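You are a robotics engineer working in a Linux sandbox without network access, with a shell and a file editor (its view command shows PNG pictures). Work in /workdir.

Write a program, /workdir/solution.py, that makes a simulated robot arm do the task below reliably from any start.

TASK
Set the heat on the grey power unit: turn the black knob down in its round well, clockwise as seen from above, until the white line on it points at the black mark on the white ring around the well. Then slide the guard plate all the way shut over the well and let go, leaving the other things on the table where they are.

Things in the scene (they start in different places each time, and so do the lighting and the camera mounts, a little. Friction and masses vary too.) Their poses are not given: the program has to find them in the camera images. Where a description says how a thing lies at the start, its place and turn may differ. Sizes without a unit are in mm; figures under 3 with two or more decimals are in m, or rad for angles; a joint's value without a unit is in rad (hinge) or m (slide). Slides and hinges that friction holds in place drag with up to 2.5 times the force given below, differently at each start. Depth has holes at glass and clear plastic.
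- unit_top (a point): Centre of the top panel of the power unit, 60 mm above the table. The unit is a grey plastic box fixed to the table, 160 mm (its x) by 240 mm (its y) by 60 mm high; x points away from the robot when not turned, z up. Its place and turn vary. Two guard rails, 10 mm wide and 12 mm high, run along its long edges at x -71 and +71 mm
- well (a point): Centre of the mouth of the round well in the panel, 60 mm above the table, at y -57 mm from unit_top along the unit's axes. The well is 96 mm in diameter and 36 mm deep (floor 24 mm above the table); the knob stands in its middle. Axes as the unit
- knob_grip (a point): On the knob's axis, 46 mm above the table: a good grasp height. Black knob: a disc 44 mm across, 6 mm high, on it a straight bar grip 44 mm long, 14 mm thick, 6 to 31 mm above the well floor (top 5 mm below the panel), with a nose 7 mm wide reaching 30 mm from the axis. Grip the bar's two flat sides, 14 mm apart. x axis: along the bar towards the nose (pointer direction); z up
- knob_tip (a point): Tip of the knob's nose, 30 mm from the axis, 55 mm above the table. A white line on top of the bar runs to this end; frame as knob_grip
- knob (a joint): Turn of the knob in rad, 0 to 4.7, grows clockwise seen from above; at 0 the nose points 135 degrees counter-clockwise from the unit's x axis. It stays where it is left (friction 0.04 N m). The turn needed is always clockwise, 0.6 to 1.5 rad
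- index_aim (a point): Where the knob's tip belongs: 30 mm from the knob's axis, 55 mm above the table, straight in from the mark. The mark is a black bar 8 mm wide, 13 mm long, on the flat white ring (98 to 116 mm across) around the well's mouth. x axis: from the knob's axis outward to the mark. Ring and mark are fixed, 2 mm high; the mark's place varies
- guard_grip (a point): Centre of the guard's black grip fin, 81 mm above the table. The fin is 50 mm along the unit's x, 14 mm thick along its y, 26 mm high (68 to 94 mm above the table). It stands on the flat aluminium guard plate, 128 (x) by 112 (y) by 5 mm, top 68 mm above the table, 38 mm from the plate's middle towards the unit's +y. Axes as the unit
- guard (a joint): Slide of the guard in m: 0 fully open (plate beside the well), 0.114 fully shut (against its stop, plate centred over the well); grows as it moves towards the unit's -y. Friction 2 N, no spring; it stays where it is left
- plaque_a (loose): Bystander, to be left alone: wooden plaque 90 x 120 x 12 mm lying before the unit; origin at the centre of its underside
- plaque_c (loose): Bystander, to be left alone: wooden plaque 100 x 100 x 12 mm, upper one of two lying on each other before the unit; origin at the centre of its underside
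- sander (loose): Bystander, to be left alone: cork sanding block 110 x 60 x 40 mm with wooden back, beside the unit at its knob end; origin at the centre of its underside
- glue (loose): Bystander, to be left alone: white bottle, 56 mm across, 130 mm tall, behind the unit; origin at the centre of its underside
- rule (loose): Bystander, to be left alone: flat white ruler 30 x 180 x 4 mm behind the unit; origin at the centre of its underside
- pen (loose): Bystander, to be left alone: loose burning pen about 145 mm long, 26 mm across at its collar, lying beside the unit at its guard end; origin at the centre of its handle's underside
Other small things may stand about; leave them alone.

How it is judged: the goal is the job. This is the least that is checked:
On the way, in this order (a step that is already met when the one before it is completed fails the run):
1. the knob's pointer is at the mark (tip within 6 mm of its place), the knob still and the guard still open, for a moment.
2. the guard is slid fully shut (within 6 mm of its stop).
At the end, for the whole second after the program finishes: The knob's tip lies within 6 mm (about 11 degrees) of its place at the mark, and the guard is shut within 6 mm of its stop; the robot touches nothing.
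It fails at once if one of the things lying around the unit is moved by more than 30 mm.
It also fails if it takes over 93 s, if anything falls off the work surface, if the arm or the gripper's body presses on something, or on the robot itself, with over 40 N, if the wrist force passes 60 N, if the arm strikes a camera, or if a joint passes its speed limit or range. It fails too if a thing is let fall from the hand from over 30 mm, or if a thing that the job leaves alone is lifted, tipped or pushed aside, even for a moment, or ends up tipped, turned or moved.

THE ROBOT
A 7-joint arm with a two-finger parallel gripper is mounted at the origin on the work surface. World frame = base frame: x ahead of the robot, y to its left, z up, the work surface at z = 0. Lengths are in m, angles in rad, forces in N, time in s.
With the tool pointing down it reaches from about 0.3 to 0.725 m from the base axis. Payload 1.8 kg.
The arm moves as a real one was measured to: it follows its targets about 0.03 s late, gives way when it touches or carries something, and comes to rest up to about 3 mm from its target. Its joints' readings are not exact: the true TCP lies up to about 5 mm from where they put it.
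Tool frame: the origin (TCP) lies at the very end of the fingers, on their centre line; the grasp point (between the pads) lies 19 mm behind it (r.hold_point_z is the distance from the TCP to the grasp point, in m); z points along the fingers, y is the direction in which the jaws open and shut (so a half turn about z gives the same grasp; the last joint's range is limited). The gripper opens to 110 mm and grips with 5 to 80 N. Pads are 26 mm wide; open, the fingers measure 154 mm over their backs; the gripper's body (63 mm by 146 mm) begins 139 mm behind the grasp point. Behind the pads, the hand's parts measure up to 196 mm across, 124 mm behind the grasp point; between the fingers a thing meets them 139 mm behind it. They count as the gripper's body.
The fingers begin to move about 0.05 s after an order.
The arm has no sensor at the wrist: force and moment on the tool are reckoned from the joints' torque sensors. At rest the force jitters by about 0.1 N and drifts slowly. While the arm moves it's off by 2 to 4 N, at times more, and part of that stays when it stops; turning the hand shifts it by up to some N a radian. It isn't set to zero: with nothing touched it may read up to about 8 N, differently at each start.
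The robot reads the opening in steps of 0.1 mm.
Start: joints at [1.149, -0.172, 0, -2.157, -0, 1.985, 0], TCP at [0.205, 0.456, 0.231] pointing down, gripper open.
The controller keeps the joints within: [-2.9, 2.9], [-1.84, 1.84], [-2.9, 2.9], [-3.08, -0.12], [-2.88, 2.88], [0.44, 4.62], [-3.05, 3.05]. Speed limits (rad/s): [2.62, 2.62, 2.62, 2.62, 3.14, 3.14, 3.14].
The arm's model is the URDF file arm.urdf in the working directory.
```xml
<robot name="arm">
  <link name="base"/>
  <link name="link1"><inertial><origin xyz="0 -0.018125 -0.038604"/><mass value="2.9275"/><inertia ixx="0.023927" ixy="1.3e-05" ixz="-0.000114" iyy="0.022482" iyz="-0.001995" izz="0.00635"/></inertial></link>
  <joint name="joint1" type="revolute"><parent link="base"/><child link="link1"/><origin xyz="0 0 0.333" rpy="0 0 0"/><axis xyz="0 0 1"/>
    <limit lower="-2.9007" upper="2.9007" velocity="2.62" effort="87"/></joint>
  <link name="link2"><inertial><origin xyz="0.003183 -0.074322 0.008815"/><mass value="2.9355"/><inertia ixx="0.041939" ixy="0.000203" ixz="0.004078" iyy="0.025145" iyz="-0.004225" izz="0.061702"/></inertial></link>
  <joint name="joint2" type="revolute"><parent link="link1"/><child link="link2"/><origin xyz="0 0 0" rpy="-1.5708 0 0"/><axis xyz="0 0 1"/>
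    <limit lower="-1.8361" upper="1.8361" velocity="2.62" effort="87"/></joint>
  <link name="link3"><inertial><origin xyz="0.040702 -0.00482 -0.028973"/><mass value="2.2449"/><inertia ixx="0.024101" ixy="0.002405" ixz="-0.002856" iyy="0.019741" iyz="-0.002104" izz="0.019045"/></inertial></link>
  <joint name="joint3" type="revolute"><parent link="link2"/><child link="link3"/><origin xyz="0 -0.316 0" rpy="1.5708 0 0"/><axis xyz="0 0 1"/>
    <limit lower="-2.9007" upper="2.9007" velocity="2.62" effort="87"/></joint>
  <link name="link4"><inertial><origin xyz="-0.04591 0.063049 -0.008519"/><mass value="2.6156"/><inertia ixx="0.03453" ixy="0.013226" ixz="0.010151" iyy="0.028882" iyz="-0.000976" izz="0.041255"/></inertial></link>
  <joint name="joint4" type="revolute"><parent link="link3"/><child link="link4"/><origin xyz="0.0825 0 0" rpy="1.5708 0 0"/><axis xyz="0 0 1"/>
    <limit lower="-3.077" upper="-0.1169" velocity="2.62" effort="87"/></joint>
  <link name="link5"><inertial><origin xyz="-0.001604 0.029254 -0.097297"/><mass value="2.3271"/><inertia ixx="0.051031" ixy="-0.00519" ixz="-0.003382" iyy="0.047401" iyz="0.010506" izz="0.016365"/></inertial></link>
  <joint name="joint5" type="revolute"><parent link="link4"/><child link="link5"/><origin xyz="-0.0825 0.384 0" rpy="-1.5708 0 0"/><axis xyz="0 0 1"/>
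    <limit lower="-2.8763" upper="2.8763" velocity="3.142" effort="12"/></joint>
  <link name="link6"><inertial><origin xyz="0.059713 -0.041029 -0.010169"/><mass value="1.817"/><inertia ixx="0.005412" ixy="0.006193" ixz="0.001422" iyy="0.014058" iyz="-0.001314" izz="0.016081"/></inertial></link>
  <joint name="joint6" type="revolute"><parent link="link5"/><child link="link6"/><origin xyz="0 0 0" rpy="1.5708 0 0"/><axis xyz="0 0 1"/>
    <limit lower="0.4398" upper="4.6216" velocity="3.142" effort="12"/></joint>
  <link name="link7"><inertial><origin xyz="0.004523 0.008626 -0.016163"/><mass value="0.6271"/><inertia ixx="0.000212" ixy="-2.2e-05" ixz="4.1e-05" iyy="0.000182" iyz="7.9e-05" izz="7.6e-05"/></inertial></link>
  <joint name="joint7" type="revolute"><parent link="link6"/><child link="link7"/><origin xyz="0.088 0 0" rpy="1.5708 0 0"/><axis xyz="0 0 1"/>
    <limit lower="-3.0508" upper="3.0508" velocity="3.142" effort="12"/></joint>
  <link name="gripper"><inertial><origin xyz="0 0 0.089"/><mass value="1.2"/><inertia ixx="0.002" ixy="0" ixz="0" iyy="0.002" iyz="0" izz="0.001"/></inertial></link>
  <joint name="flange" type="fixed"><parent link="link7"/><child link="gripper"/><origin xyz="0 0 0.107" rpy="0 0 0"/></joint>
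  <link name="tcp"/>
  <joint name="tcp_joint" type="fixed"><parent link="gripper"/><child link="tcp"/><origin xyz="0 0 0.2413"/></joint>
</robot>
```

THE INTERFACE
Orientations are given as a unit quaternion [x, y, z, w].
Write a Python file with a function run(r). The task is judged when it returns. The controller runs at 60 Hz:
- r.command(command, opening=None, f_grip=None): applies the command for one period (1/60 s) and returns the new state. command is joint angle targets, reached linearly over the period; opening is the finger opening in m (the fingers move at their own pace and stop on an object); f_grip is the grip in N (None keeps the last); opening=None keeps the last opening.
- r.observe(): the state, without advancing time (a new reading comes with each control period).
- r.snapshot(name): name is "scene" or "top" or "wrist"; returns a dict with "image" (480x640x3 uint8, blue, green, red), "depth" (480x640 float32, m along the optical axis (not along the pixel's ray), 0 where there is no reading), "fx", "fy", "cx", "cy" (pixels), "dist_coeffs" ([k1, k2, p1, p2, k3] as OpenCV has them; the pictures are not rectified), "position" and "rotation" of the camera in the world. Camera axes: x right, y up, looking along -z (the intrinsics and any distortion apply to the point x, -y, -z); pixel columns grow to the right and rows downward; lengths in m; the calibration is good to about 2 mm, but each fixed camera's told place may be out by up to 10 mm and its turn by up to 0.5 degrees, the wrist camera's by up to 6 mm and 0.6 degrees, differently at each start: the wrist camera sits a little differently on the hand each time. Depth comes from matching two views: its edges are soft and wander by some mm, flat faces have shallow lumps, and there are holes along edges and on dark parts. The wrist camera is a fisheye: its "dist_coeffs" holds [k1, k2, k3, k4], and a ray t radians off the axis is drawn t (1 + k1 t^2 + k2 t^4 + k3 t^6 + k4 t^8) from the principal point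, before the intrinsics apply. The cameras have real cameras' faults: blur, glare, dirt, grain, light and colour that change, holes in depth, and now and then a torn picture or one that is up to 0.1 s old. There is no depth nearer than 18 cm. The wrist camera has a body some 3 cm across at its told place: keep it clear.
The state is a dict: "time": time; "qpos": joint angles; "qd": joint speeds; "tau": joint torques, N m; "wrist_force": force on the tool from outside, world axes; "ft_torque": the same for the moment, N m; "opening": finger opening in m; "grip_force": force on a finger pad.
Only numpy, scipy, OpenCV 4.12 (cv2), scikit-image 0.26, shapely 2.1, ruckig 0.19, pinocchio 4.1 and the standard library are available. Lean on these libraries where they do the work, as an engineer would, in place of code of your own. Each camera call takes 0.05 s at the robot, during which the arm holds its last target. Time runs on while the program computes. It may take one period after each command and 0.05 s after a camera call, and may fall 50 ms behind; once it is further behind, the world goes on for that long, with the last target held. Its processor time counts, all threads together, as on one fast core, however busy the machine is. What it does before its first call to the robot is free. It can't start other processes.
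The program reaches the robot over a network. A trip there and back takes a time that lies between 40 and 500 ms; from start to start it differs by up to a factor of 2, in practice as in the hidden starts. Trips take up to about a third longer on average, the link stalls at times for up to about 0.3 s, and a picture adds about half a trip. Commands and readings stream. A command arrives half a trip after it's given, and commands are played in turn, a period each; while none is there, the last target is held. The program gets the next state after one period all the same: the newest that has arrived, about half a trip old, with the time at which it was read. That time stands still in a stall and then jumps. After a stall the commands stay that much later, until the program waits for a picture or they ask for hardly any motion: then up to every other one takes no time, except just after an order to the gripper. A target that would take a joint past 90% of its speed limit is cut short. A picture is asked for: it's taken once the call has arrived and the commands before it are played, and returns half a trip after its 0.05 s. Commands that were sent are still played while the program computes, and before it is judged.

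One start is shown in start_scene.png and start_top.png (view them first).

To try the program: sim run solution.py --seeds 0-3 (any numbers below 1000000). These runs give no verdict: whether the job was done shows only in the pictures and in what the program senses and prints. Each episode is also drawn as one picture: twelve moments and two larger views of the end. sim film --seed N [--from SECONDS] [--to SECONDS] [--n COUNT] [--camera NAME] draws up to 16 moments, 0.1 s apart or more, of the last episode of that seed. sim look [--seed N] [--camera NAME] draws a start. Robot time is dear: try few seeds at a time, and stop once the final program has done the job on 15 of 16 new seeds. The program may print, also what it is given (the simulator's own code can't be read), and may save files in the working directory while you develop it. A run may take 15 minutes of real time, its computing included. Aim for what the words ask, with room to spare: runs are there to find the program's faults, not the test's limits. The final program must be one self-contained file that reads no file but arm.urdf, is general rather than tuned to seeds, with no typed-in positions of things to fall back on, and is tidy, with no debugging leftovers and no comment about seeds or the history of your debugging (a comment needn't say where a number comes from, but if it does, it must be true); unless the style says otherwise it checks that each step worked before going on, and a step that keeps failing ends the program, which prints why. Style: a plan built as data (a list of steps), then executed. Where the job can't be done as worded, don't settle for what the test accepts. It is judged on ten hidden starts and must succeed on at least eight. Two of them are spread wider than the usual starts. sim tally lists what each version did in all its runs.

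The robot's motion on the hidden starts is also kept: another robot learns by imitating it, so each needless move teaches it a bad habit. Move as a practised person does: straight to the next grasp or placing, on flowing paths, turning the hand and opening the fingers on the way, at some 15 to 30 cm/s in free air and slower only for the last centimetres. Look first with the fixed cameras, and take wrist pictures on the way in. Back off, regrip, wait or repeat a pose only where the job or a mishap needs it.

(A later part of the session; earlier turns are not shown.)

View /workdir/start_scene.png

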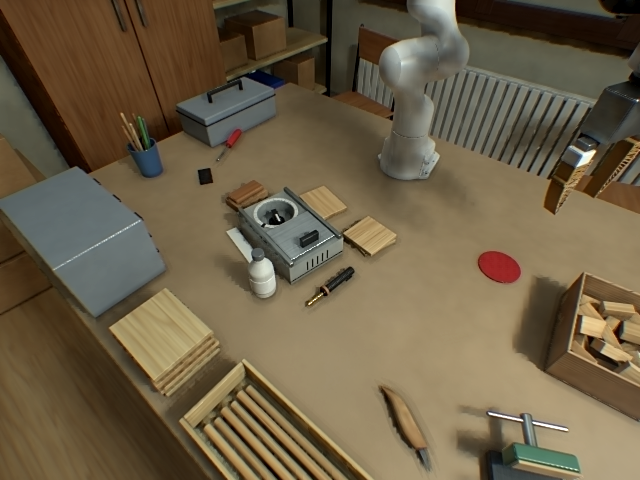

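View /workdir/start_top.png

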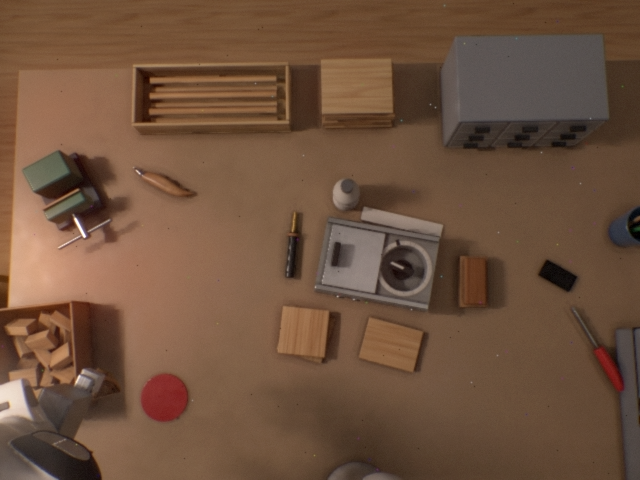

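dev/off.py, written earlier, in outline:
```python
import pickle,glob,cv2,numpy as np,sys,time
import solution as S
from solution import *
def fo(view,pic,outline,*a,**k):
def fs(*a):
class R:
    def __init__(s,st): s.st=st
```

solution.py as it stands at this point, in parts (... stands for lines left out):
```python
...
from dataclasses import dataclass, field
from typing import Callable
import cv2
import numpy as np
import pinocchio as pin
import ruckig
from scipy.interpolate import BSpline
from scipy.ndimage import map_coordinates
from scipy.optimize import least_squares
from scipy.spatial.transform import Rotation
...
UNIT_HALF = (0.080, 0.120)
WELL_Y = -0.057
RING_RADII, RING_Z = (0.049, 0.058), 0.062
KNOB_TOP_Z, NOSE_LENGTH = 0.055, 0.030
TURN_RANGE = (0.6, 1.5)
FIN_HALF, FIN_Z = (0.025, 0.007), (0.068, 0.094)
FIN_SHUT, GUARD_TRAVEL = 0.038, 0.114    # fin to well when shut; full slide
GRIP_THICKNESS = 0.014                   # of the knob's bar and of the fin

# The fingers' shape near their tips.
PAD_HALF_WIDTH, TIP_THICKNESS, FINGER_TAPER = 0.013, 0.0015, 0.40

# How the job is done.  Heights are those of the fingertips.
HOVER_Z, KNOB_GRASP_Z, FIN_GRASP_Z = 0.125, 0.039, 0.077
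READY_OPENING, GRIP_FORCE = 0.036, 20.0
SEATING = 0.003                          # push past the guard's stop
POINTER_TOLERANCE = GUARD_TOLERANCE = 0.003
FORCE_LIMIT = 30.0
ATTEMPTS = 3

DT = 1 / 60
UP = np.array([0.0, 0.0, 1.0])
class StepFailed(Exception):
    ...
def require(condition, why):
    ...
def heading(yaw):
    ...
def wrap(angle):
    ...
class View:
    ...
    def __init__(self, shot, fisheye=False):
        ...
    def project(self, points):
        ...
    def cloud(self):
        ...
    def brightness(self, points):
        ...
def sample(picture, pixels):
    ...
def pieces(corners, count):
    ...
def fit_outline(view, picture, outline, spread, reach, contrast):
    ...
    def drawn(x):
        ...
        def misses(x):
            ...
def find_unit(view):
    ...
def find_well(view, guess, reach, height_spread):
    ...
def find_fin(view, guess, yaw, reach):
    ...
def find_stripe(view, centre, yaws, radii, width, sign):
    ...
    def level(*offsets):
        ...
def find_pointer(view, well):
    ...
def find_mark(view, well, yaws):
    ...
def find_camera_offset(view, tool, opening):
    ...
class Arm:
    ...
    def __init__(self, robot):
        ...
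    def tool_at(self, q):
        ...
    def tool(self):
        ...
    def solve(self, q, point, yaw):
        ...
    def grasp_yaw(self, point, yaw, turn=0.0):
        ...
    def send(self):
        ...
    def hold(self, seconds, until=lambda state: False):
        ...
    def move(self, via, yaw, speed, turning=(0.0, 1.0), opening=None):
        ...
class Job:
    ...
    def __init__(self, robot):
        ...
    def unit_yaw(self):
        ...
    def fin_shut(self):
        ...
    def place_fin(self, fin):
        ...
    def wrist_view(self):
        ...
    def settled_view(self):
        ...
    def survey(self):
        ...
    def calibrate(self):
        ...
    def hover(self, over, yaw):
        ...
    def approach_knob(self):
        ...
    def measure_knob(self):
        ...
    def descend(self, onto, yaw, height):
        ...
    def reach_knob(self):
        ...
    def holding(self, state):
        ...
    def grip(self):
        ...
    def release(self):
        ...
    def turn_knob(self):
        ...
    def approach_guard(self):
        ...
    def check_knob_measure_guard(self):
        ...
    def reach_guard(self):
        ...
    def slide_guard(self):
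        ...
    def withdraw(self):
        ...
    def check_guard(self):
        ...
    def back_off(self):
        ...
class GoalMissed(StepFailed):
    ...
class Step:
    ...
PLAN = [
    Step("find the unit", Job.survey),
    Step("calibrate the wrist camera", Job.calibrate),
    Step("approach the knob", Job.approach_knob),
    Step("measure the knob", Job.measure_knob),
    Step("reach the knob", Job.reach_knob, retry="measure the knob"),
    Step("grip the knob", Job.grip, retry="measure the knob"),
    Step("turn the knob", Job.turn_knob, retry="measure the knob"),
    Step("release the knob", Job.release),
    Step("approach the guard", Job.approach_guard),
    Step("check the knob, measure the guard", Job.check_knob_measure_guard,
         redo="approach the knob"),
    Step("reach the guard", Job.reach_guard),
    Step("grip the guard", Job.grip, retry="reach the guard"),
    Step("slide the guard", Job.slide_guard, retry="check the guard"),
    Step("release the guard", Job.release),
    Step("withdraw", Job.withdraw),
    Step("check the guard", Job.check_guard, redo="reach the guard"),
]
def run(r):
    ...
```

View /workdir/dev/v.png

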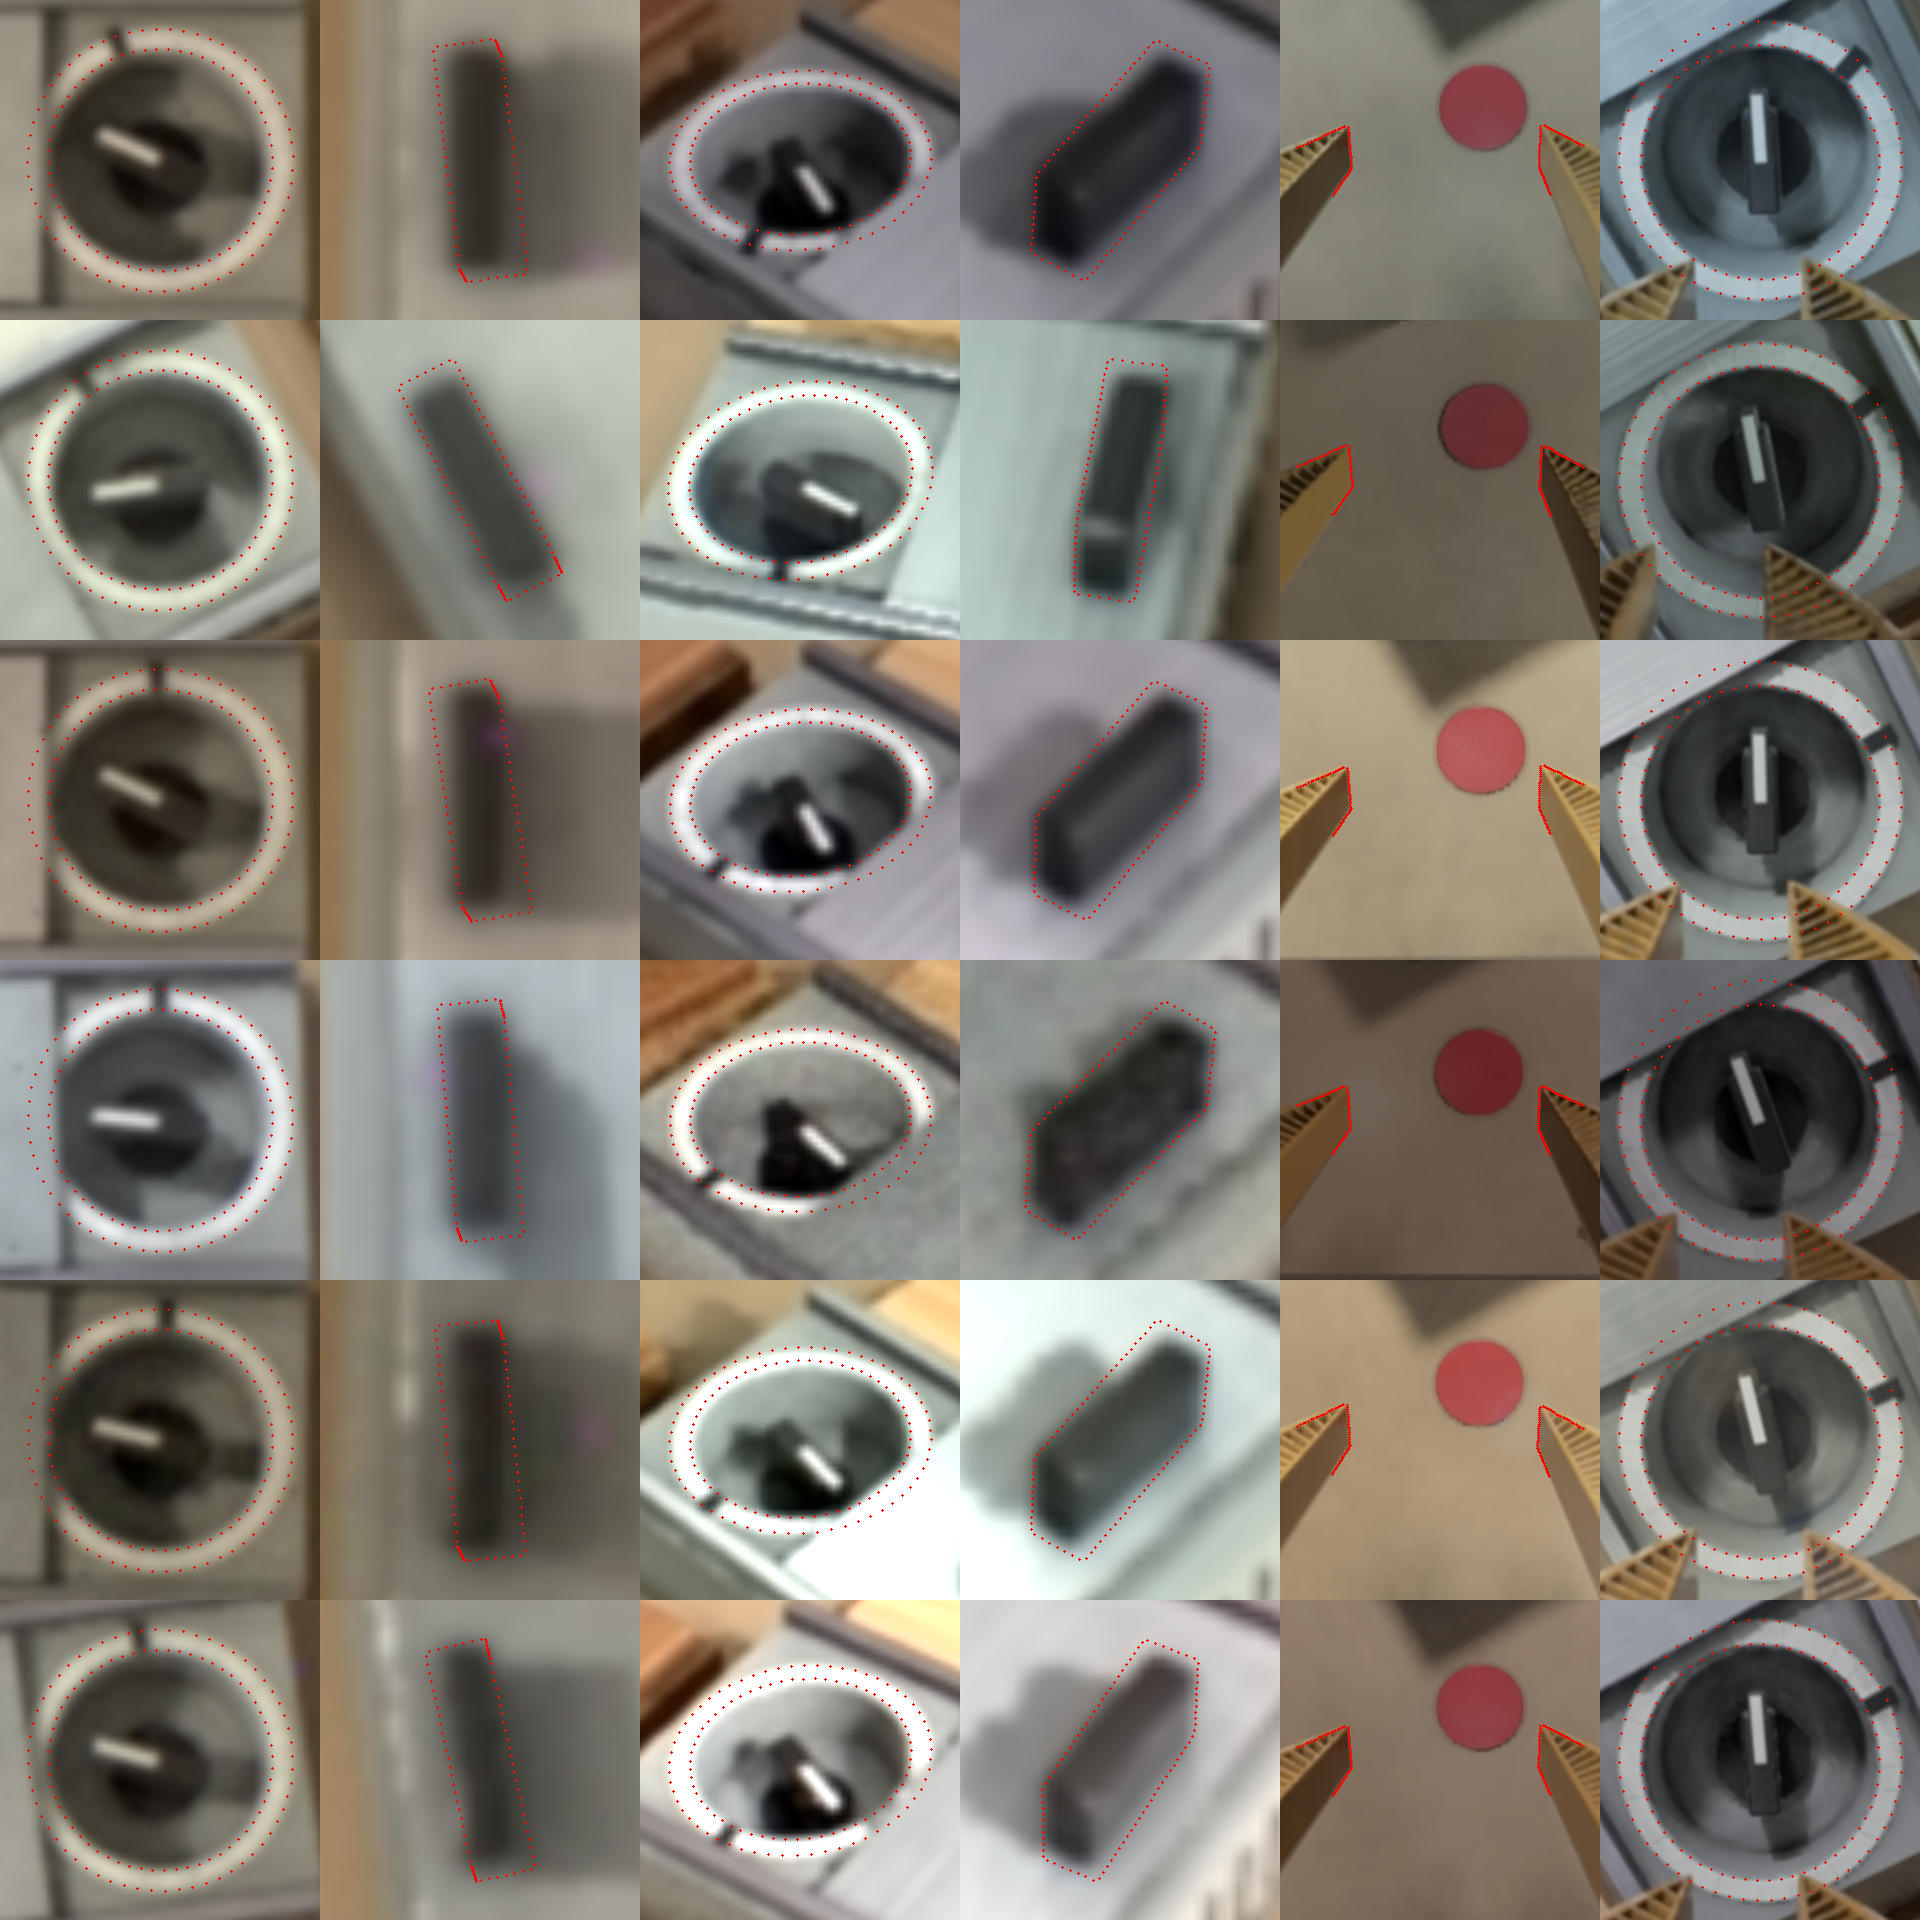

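```bash
cd /workdir; sed -i 's/READY_OPENING, GRIP_FORCE = 0.036/READY_OPENING, GRIP_FORCE = 0.032/; s/0.125, 0.039, 0.077/0.125, 0.040, 0.077/' solution.py
cat > dev/tail.py <<'E'

import pickle
_run=run
class Rec:
    def __init__(s,r): s.r=r; s.log=[]; s.shots=[]; s.step=''
    def observe(s): return s.r.observe()
    def command(s,q,**k):
        st=s.r.command(q,**k); s.log.append((s.step,q.copy(),k['opening'],st)); return st
    def snapshot(s,n):
        d=s.r.snapshot(n); s.shots.append((s.step,n,d,s.r.observe())); return d
def run(r):
    rec=Rec(r); np.set_printoptions(precision=1,suppress=True); know=[]
    def wrapstep(st):
        f=st.action
        def g(job):
            rec.step=st.name; n=len(rec.log)
            try: f(job)
            finally:
                a=job.arm; s=r.observe(); F0=rec.shots[0][3]['wrist_force']
                know.append((st.name,{k:v for k,v in vars(job).items() if k not in('robot','arm')}))
                if VERBOSE: print('%-22s t%.2f op %.1f g %.0f F'%(st.name[:22],s['time'],s['opening']*1e3,s['grip_force']),s['wrist_force']-F0,'err',1e3*(a.tool_at(s['qpos']).translation-a.point))
        st.action=g
    for st in PLAN: wrapstep(st)
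    try: _run(rec)
    finally: pickle.dump(dict(log=rec.log,shots=rec.shots,know=know),open('dev/r_%d.pkl'%int(abs(rec.shots[0][2]['position'][0])*1e6),'wb')); print('id',int(abs(rec.shots[0][2]['position'][0])*1e6))
E
(cat solution.py dev/tail.py; echo VERBOSE=1) > dev/logged.py; sim run dev/logged.py --seeds 1-3
```

```text
seed 1: ran (15.82 s, 0.27 s of it while the program computed)
  peaks (forces smoothed over 0.04 s; joint_speed as a share of its limit): {'wrist_N': 6.01, 'joint_speed': 0.36}
  printed:
    find the unit          t0.47 op 110.5 g 0 F [-0.1  0.3  0.3] err [0. 0. 0.]
    calibrate the wrist ca t0.99 op 110.5 g 0 F [-0.1  0.1 -0.1] err [-0.  0.  0.]
    approach the knob      t3.72 op 36.3 g 0 F [ 2.   2.2 -1.3] err [-9.   6.  14.1]
    measure the knob       t4.33 op 32.0 g 0 F [ 0.7  4.1 -0.5] err [-0.2 -0.5 -0.8]
    reach the knob         t5.45 op 32.0 g 0 F [0.4 1.  1.7] err [-1.8 -0.3 20.3]
    grip the knob          t5.88 op 12.6 g 13 F [-2.6  1.6  2.8] err [ 0.  -0.3 -0.5]
    turn the knob          t7.40 op 11.9 g 20 F [-2.7  0.5  2.6] err [-1.1 -0.  -0.6]
    release the knob       t7.79 op 24.2 g 0 F [-1.8  0.6  1. ] err [-1.1  0.  -0.5]
    approach the guard     t9.24 op 32.0 g 0 F [-0.8  0.9  0.2] err [ 12.5 -25.1   0.4]
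    pointer tip 0.3 mm from its place at the mark
    check the knob, measur t9.82 op 32.0 g 0 F [-1.7  0.3  1. ] err [-0.4 -0.  -0.6]
    reach the guard        t10.62 op 32.0 g 0 F [-0.4 -0.5 -1.1] err [-2.4 -0.  18.6]
    grip the guard         t11.09 op 12.1 g 21 F [ 1.   0.3 -0. ] err [-0.4  0.2 -0.6]
    slide the guard        t12.57 op 12.1 g 20 F [-4.6  5.7  2.6] err [-7.8 12.4 -0.5]
    release the guard      t13.00 op 24.4 g 0 F [-2.7  0.7  1.4] err [-2.4  1.9 -0.3]
    withdraw               t13.76 op 32.0 g 0 F [-0.9  1.8 -1.3] err [  0.6   0.3 -17.6]
    guard 1.8 mm from its stop
    check the guard        t14.32 op 32.0 g 0 F [-1.9  1.4 -1. ] err [-0.5  0.3 -0.4]
    done: the knob is at its mark and the guard is shut
    id 313083
seed 2: ran (15.52 s, 0.26 s of it while the program computed)
  peaks (forces smoothed over 0.04 s; joint_speed as a share of its limit): {'wrist_N': 6.1, 'joint_speed': 0.36}
  printed:
    find the unit          t0.42 op 110.5 g 0 F [ 0.1 -0.1 -0.2] err [ 0. -0. -0.]
    calibrate the wrist ca t0.89 op 110.5 g 0 F [ 0.  -0.1  0.1] err [ 0. -0. -0.]
    approach the knob      t3.45 op 35.6 g 0 F [ 0.8 -1.2 -1.1] err [-6.   4.1 10.2]
    measure the knob       t4.00 op 32.0 g 0 F [ 0.2 -1.3  2.2] err [-0.6 -0.2 -0.9]
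    reach the knob         t5.08 op 32.0 g 0 F [ 0.9 -0.4  1.6] err [-0.7 -0.3 26.2]
    grip the knob          t5.57 op 12.6 g 11 F [-8.8  2.7  3.7] err [ 0.5 -0.2  0.3]
    turn the knob          t7.36 op 11.9 g 20 F [ 0.1 -0.8 -1.6] err [ 0.2 -0.9  0.2]
    release the knob       t7.82 op 29.2 g 0 F [-2.3 -0.1 -0.9] err [-0.1 -0.3 -0. ]
    approach the guard     t9.22 op 32.0 g 0 F [-1.3 -2.2 -1. ] err [ -1.2 -14.5   0.5]
    pointer tip 0.4 mm from its place at the mark
    check the knob, measur t9.75 op 32.0 g 0 F [-2.4 -2.2  1.2] err [-0.2  0.1 -0.9]
    reach the guard        t10.53 op 32.0 g 0 F [-1.9 -2.6  0. ] err [-1.7  0.1 10.8]
    grip the guard         t10.94 op 12.6 g 15 F [-0.1 -0.3 -0.5] err [-0.4  0.4 -0.6]
    slide the guard        t12.32 op 12.1 g 20 F [-0.7  1.6 -0.8] err [-0.5  7.5 -0.7]
    release the guard      t12.74 op 29.3 g 0 F [-0.3 -1.6  0.1] err [-0.4  1.1 -0.6]
    withdraw               t13.51 op 32.0 g 0 F [-2.4 -1.4  0.3] err [  0.7   0.9 -13.5]
    guard 0.2 mm from its stop
    check the guard        t14.05 op 32.0 g 0 F [ 1.7 -0.9 -1.9] err [-0.6  0.8 -0.4]
    done: the knob is at its mark and the guard is shut
    id 327856
seed 3: ran (14.58 s, 0.26 s of it while the program computed)
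  peaks (forces smoothed over 0.04 s; joint_speed as a share of its limit): {'wrist_N': 5.32, 'joint_speed': 0.36}
  printed:
    find the unit          t0.36 op 110.5 g 0 F [0.1 0.1 0.2] err [ 0. -0.  0.]
    calibrate the wrist ca t0.77 op 110.5 g 0 F [0.2 0.1 0.2] err [ 0. -0. -0.]
    approach the knob      t3.53 op 33.8 g 0 F [ 0.8 -2.  -1.7] err [-3.2  0.7  2.4]
    measure the knob       t3.98 op 32.0 g 0 F [-1.6  0.3 -2. ] err [-0.3 -0.3 -0.9]
    reach the knob         t5.02 op 32.0 g 0 F [-0.4 -0.7 -2.6] err [-1.7  0.1  7.6]
    grip the knob          t5.38 op 12.6 g 12 F [-2.5  1.   0.4] err [ 0.3 -0.  -0.2]
    turn the knob          t6.93 op 11.9 g 20 F [ 0.5 -2.  -3.4] err [ 0.2 -0.2 -0.2]
    release the knob       t7.23 op 24.2 g 0 F [-0.8 -1.7 -1.9] err [ 0.1 -0.2 -0.3]
    approach the guard     t8.68 op 32.0 g 0 F [ 0.   0.4 -1.6] err [ 1.6 -7.8  0.1]
    pointer tip 0.6 mm from its place at the mark
    check the knob, measur t9.10 op 32.0 g 0 F [ 0.2 -0.  -2. ] err [-0.6 -0.2 -0.5]
    reach the guard        t9.88 op 32.0 g 0 F [-0.1 -1.7 -2. ] err [-1.4 -0.1  5.1]
    grip the guard         t10.22 op 12.1 g 21 F [-0.5 -1.1 -0.3] err [-0.7 -0.1 -0.8]
    slide the guard        t11.65 op 12.1 g 20 F [ 1.4  1.7 -2.4] err [ 0.1  3.2 -0.7]
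    release the guard      t11.95 op 22.9 g 0 F [ 0.5 -0.3 -2.3] err [-0.   2.2 -0.8]
    withdraw               t12.72 op 32.0 g 0 F [-0.9 -2.5 -1.7] err [ 0.1  0.5 -4. ]
    guard -0.6 mm from its stop
    check the guard        t13.15 op 32.0 g 0 F [-0.9 -1.2 -2.3] err [-0.6  0.5 -0.5]
    done: the knob is at its mark and the guard is shut
    id 341472
seed 1 drawn, picture: /workdir/pics/film_13_1.png
seed 2 drawn, picture: /workdir/pics/film_13_2.png
seed 3 drawn, picture: /workdir/pics/film_13_3.png
3 run
```

View /workdir/pics/film_13_1.png

```bash
cd /workdir; cat > dev/rv.py <<'E'
import sys; sys.path.insert(0,'dev')
from off import *
rows=[]; np.set_printoptions(precision=1,suppress=True)
for i in sys.argv[1:]:
    d=pickle.load(open(f'dev/r_{i}.pkl','rb')); K=dict(d['know']); tiles.clear(); sup.clear(); ims=[]
    for step,n,sh,st in d['shots']:
        if n!='wrist' or step.startswith('calib'): continue
        a=Arm(R(st)); v=View(sh,True); k=K[step]; v.position+=a.tool().rotation@k['camera_offset']; ims.append(cv2.resize(sh['image'],(427,320)))
        yaw=np.arctan2(-k['slide'][0],k['slide'][1])
        try:
          if step.startswith('check the knob'):
            w=find_well(v,k['well'],12,1e-5); print(i,'well2-well1',1e3*(w-k['well'])); find_fin(v,k['fin'],yaw,25); find_pointer(v,w)
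          if step=='check the guard': find_fin(v,k['fin'],yaw,40)
        except StepFailed as e: print(e)
    print(sup)
    rows.append(np.hstack(ims[-2:]+(tiles+[tiles[0]*0]*3)[:3]))
    if len(sys.argv)<5:
      for step,q,o,s in d['log'][::3]:
        if step in('slide the guard','release the guard'):
            g=(a.tool_at(s['qpos']).translation-k['well'])@k['slide']-.038
            if g<.02: print('  %.2f pos %.1f F %.1f op %.1f'%(s['time'],g*1e3,s['wrist_force']@k['slide'],s['opening']*1e3))
cv2.imwrite('dev/v.png',np.vstack(rows))
E
python dev/rv.py 313083 327856 341472
```

View /workdir/dev/v.png

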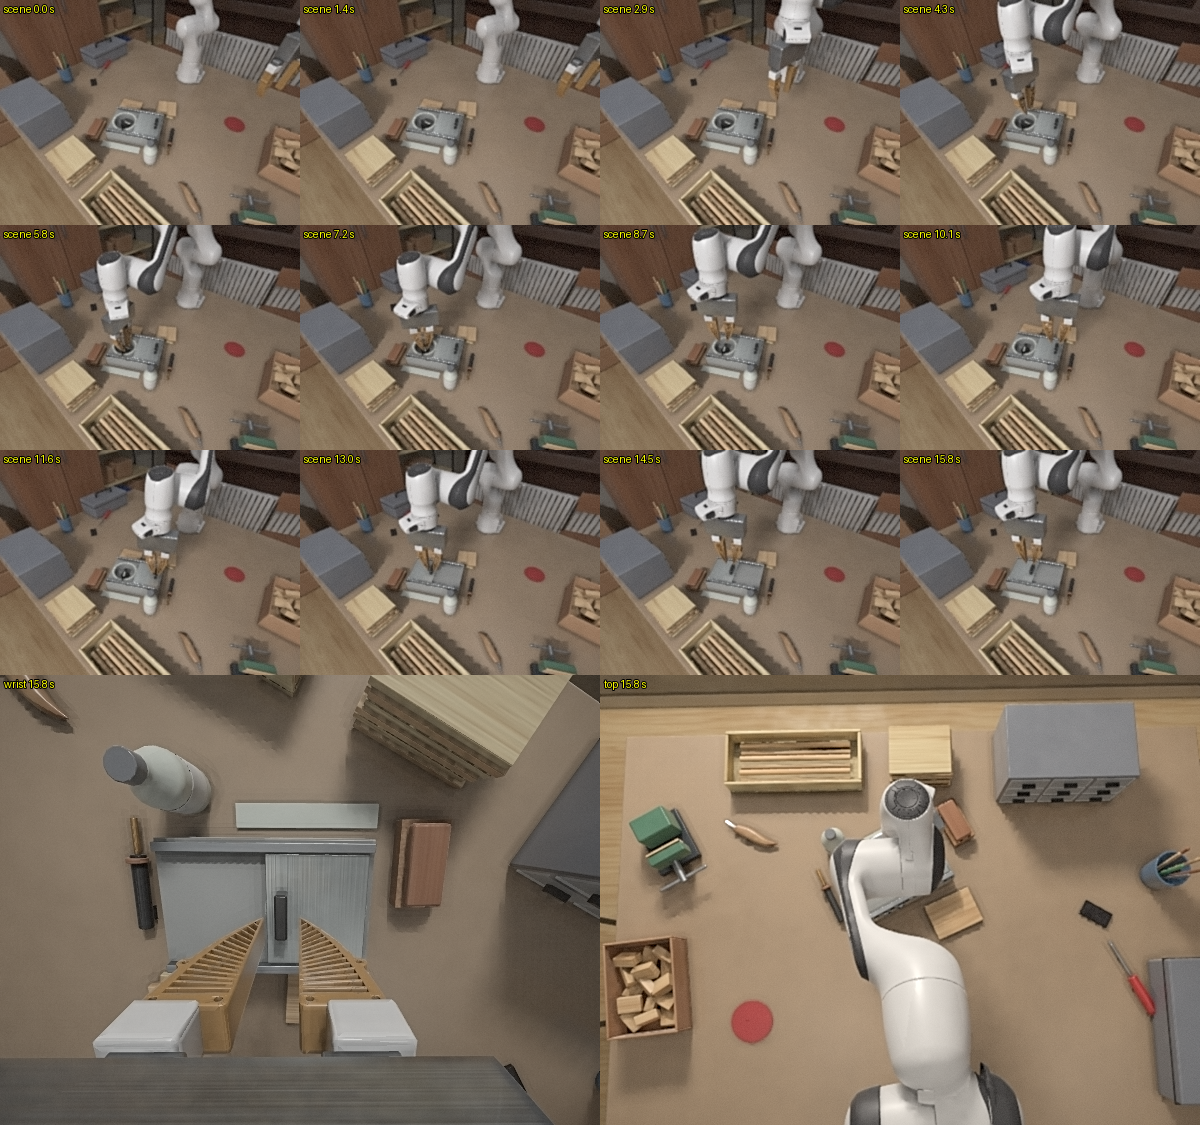

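```text
313083 well2-well1 [-0.9  1.2 -0. ]
[0.93, 0.55, ('c', 0.8), 0.52]
  12.53 pos 17.2 F 4.1 op 12.1
  12.54 pos 15.3 F 3.7 op 12.1
  12.59 pos 9.7 F 4.4 op 12.1
  12.67 pos 2.6 F 3.9 op 12.1
  12.72 pos 0.6 F 6.6 op 12.2
  12.78 pos 0.8 F 4.0 op 12.2
  12.82 pos 0.8 F 4.2 op 12.2
  12.87 pos 0.8 F 4.2 op 12.2
  12.93 pos 0.8 F 4.0 op 12.2
  12.97 pos 0.5 F 0.8 op 19.0
327856 well2-well1 [-1.2 -0.9  0. ]
[0.86, 0.49, ('c', 0.63), 0.56]
  12.22 pos 14.8 F 3.0 op 12.1
  12.32 pos 4.5 F 1.8 op 12.1
  12.32 pos 3.7 F 1.4 op 12.1
  12.38 pos 0.3 F 2.1 op 12.1
  12.47 pos -0.9 F 0.7 op 12.1
  12.53 pos -0.9 F 0.6 op 12.1
  12.57 pos -0.9 F 0.7 op 12.1
  12.61 pos -0.9 F 0.5 op 12.1
  12.62 pos -0.9 F 0.8 op 12.1
  12.67 pos -1.0 F -1.3 op 18.9
341472 well2-well1 [-0.1  1.1 -0. ]
[0.79, 0.52, ('c', 0.8), 0.55]
  11.50 pos 18.1 F 4.3 op 12.1
  11.55 pos 11.1 F 2.2 op 12.1
  11.60 pos 4.8 F 2.2 op 12.1
  11.63 pos 1.5 F 1.9 op 12.1
  11.70 pos -0.2 F 0.6 op 12.1
  11.74 pos -0.3 F 2.0 op 12.1
  11.80 pos -0.3 F 2.2 op 12.1
  11.85 pos -0.3 F 2.0 op 12.1
  11.90 pos -0.3 F 1.6 op 12.6
  11.95 pos -0.8 F 0.2 op 22.9
```

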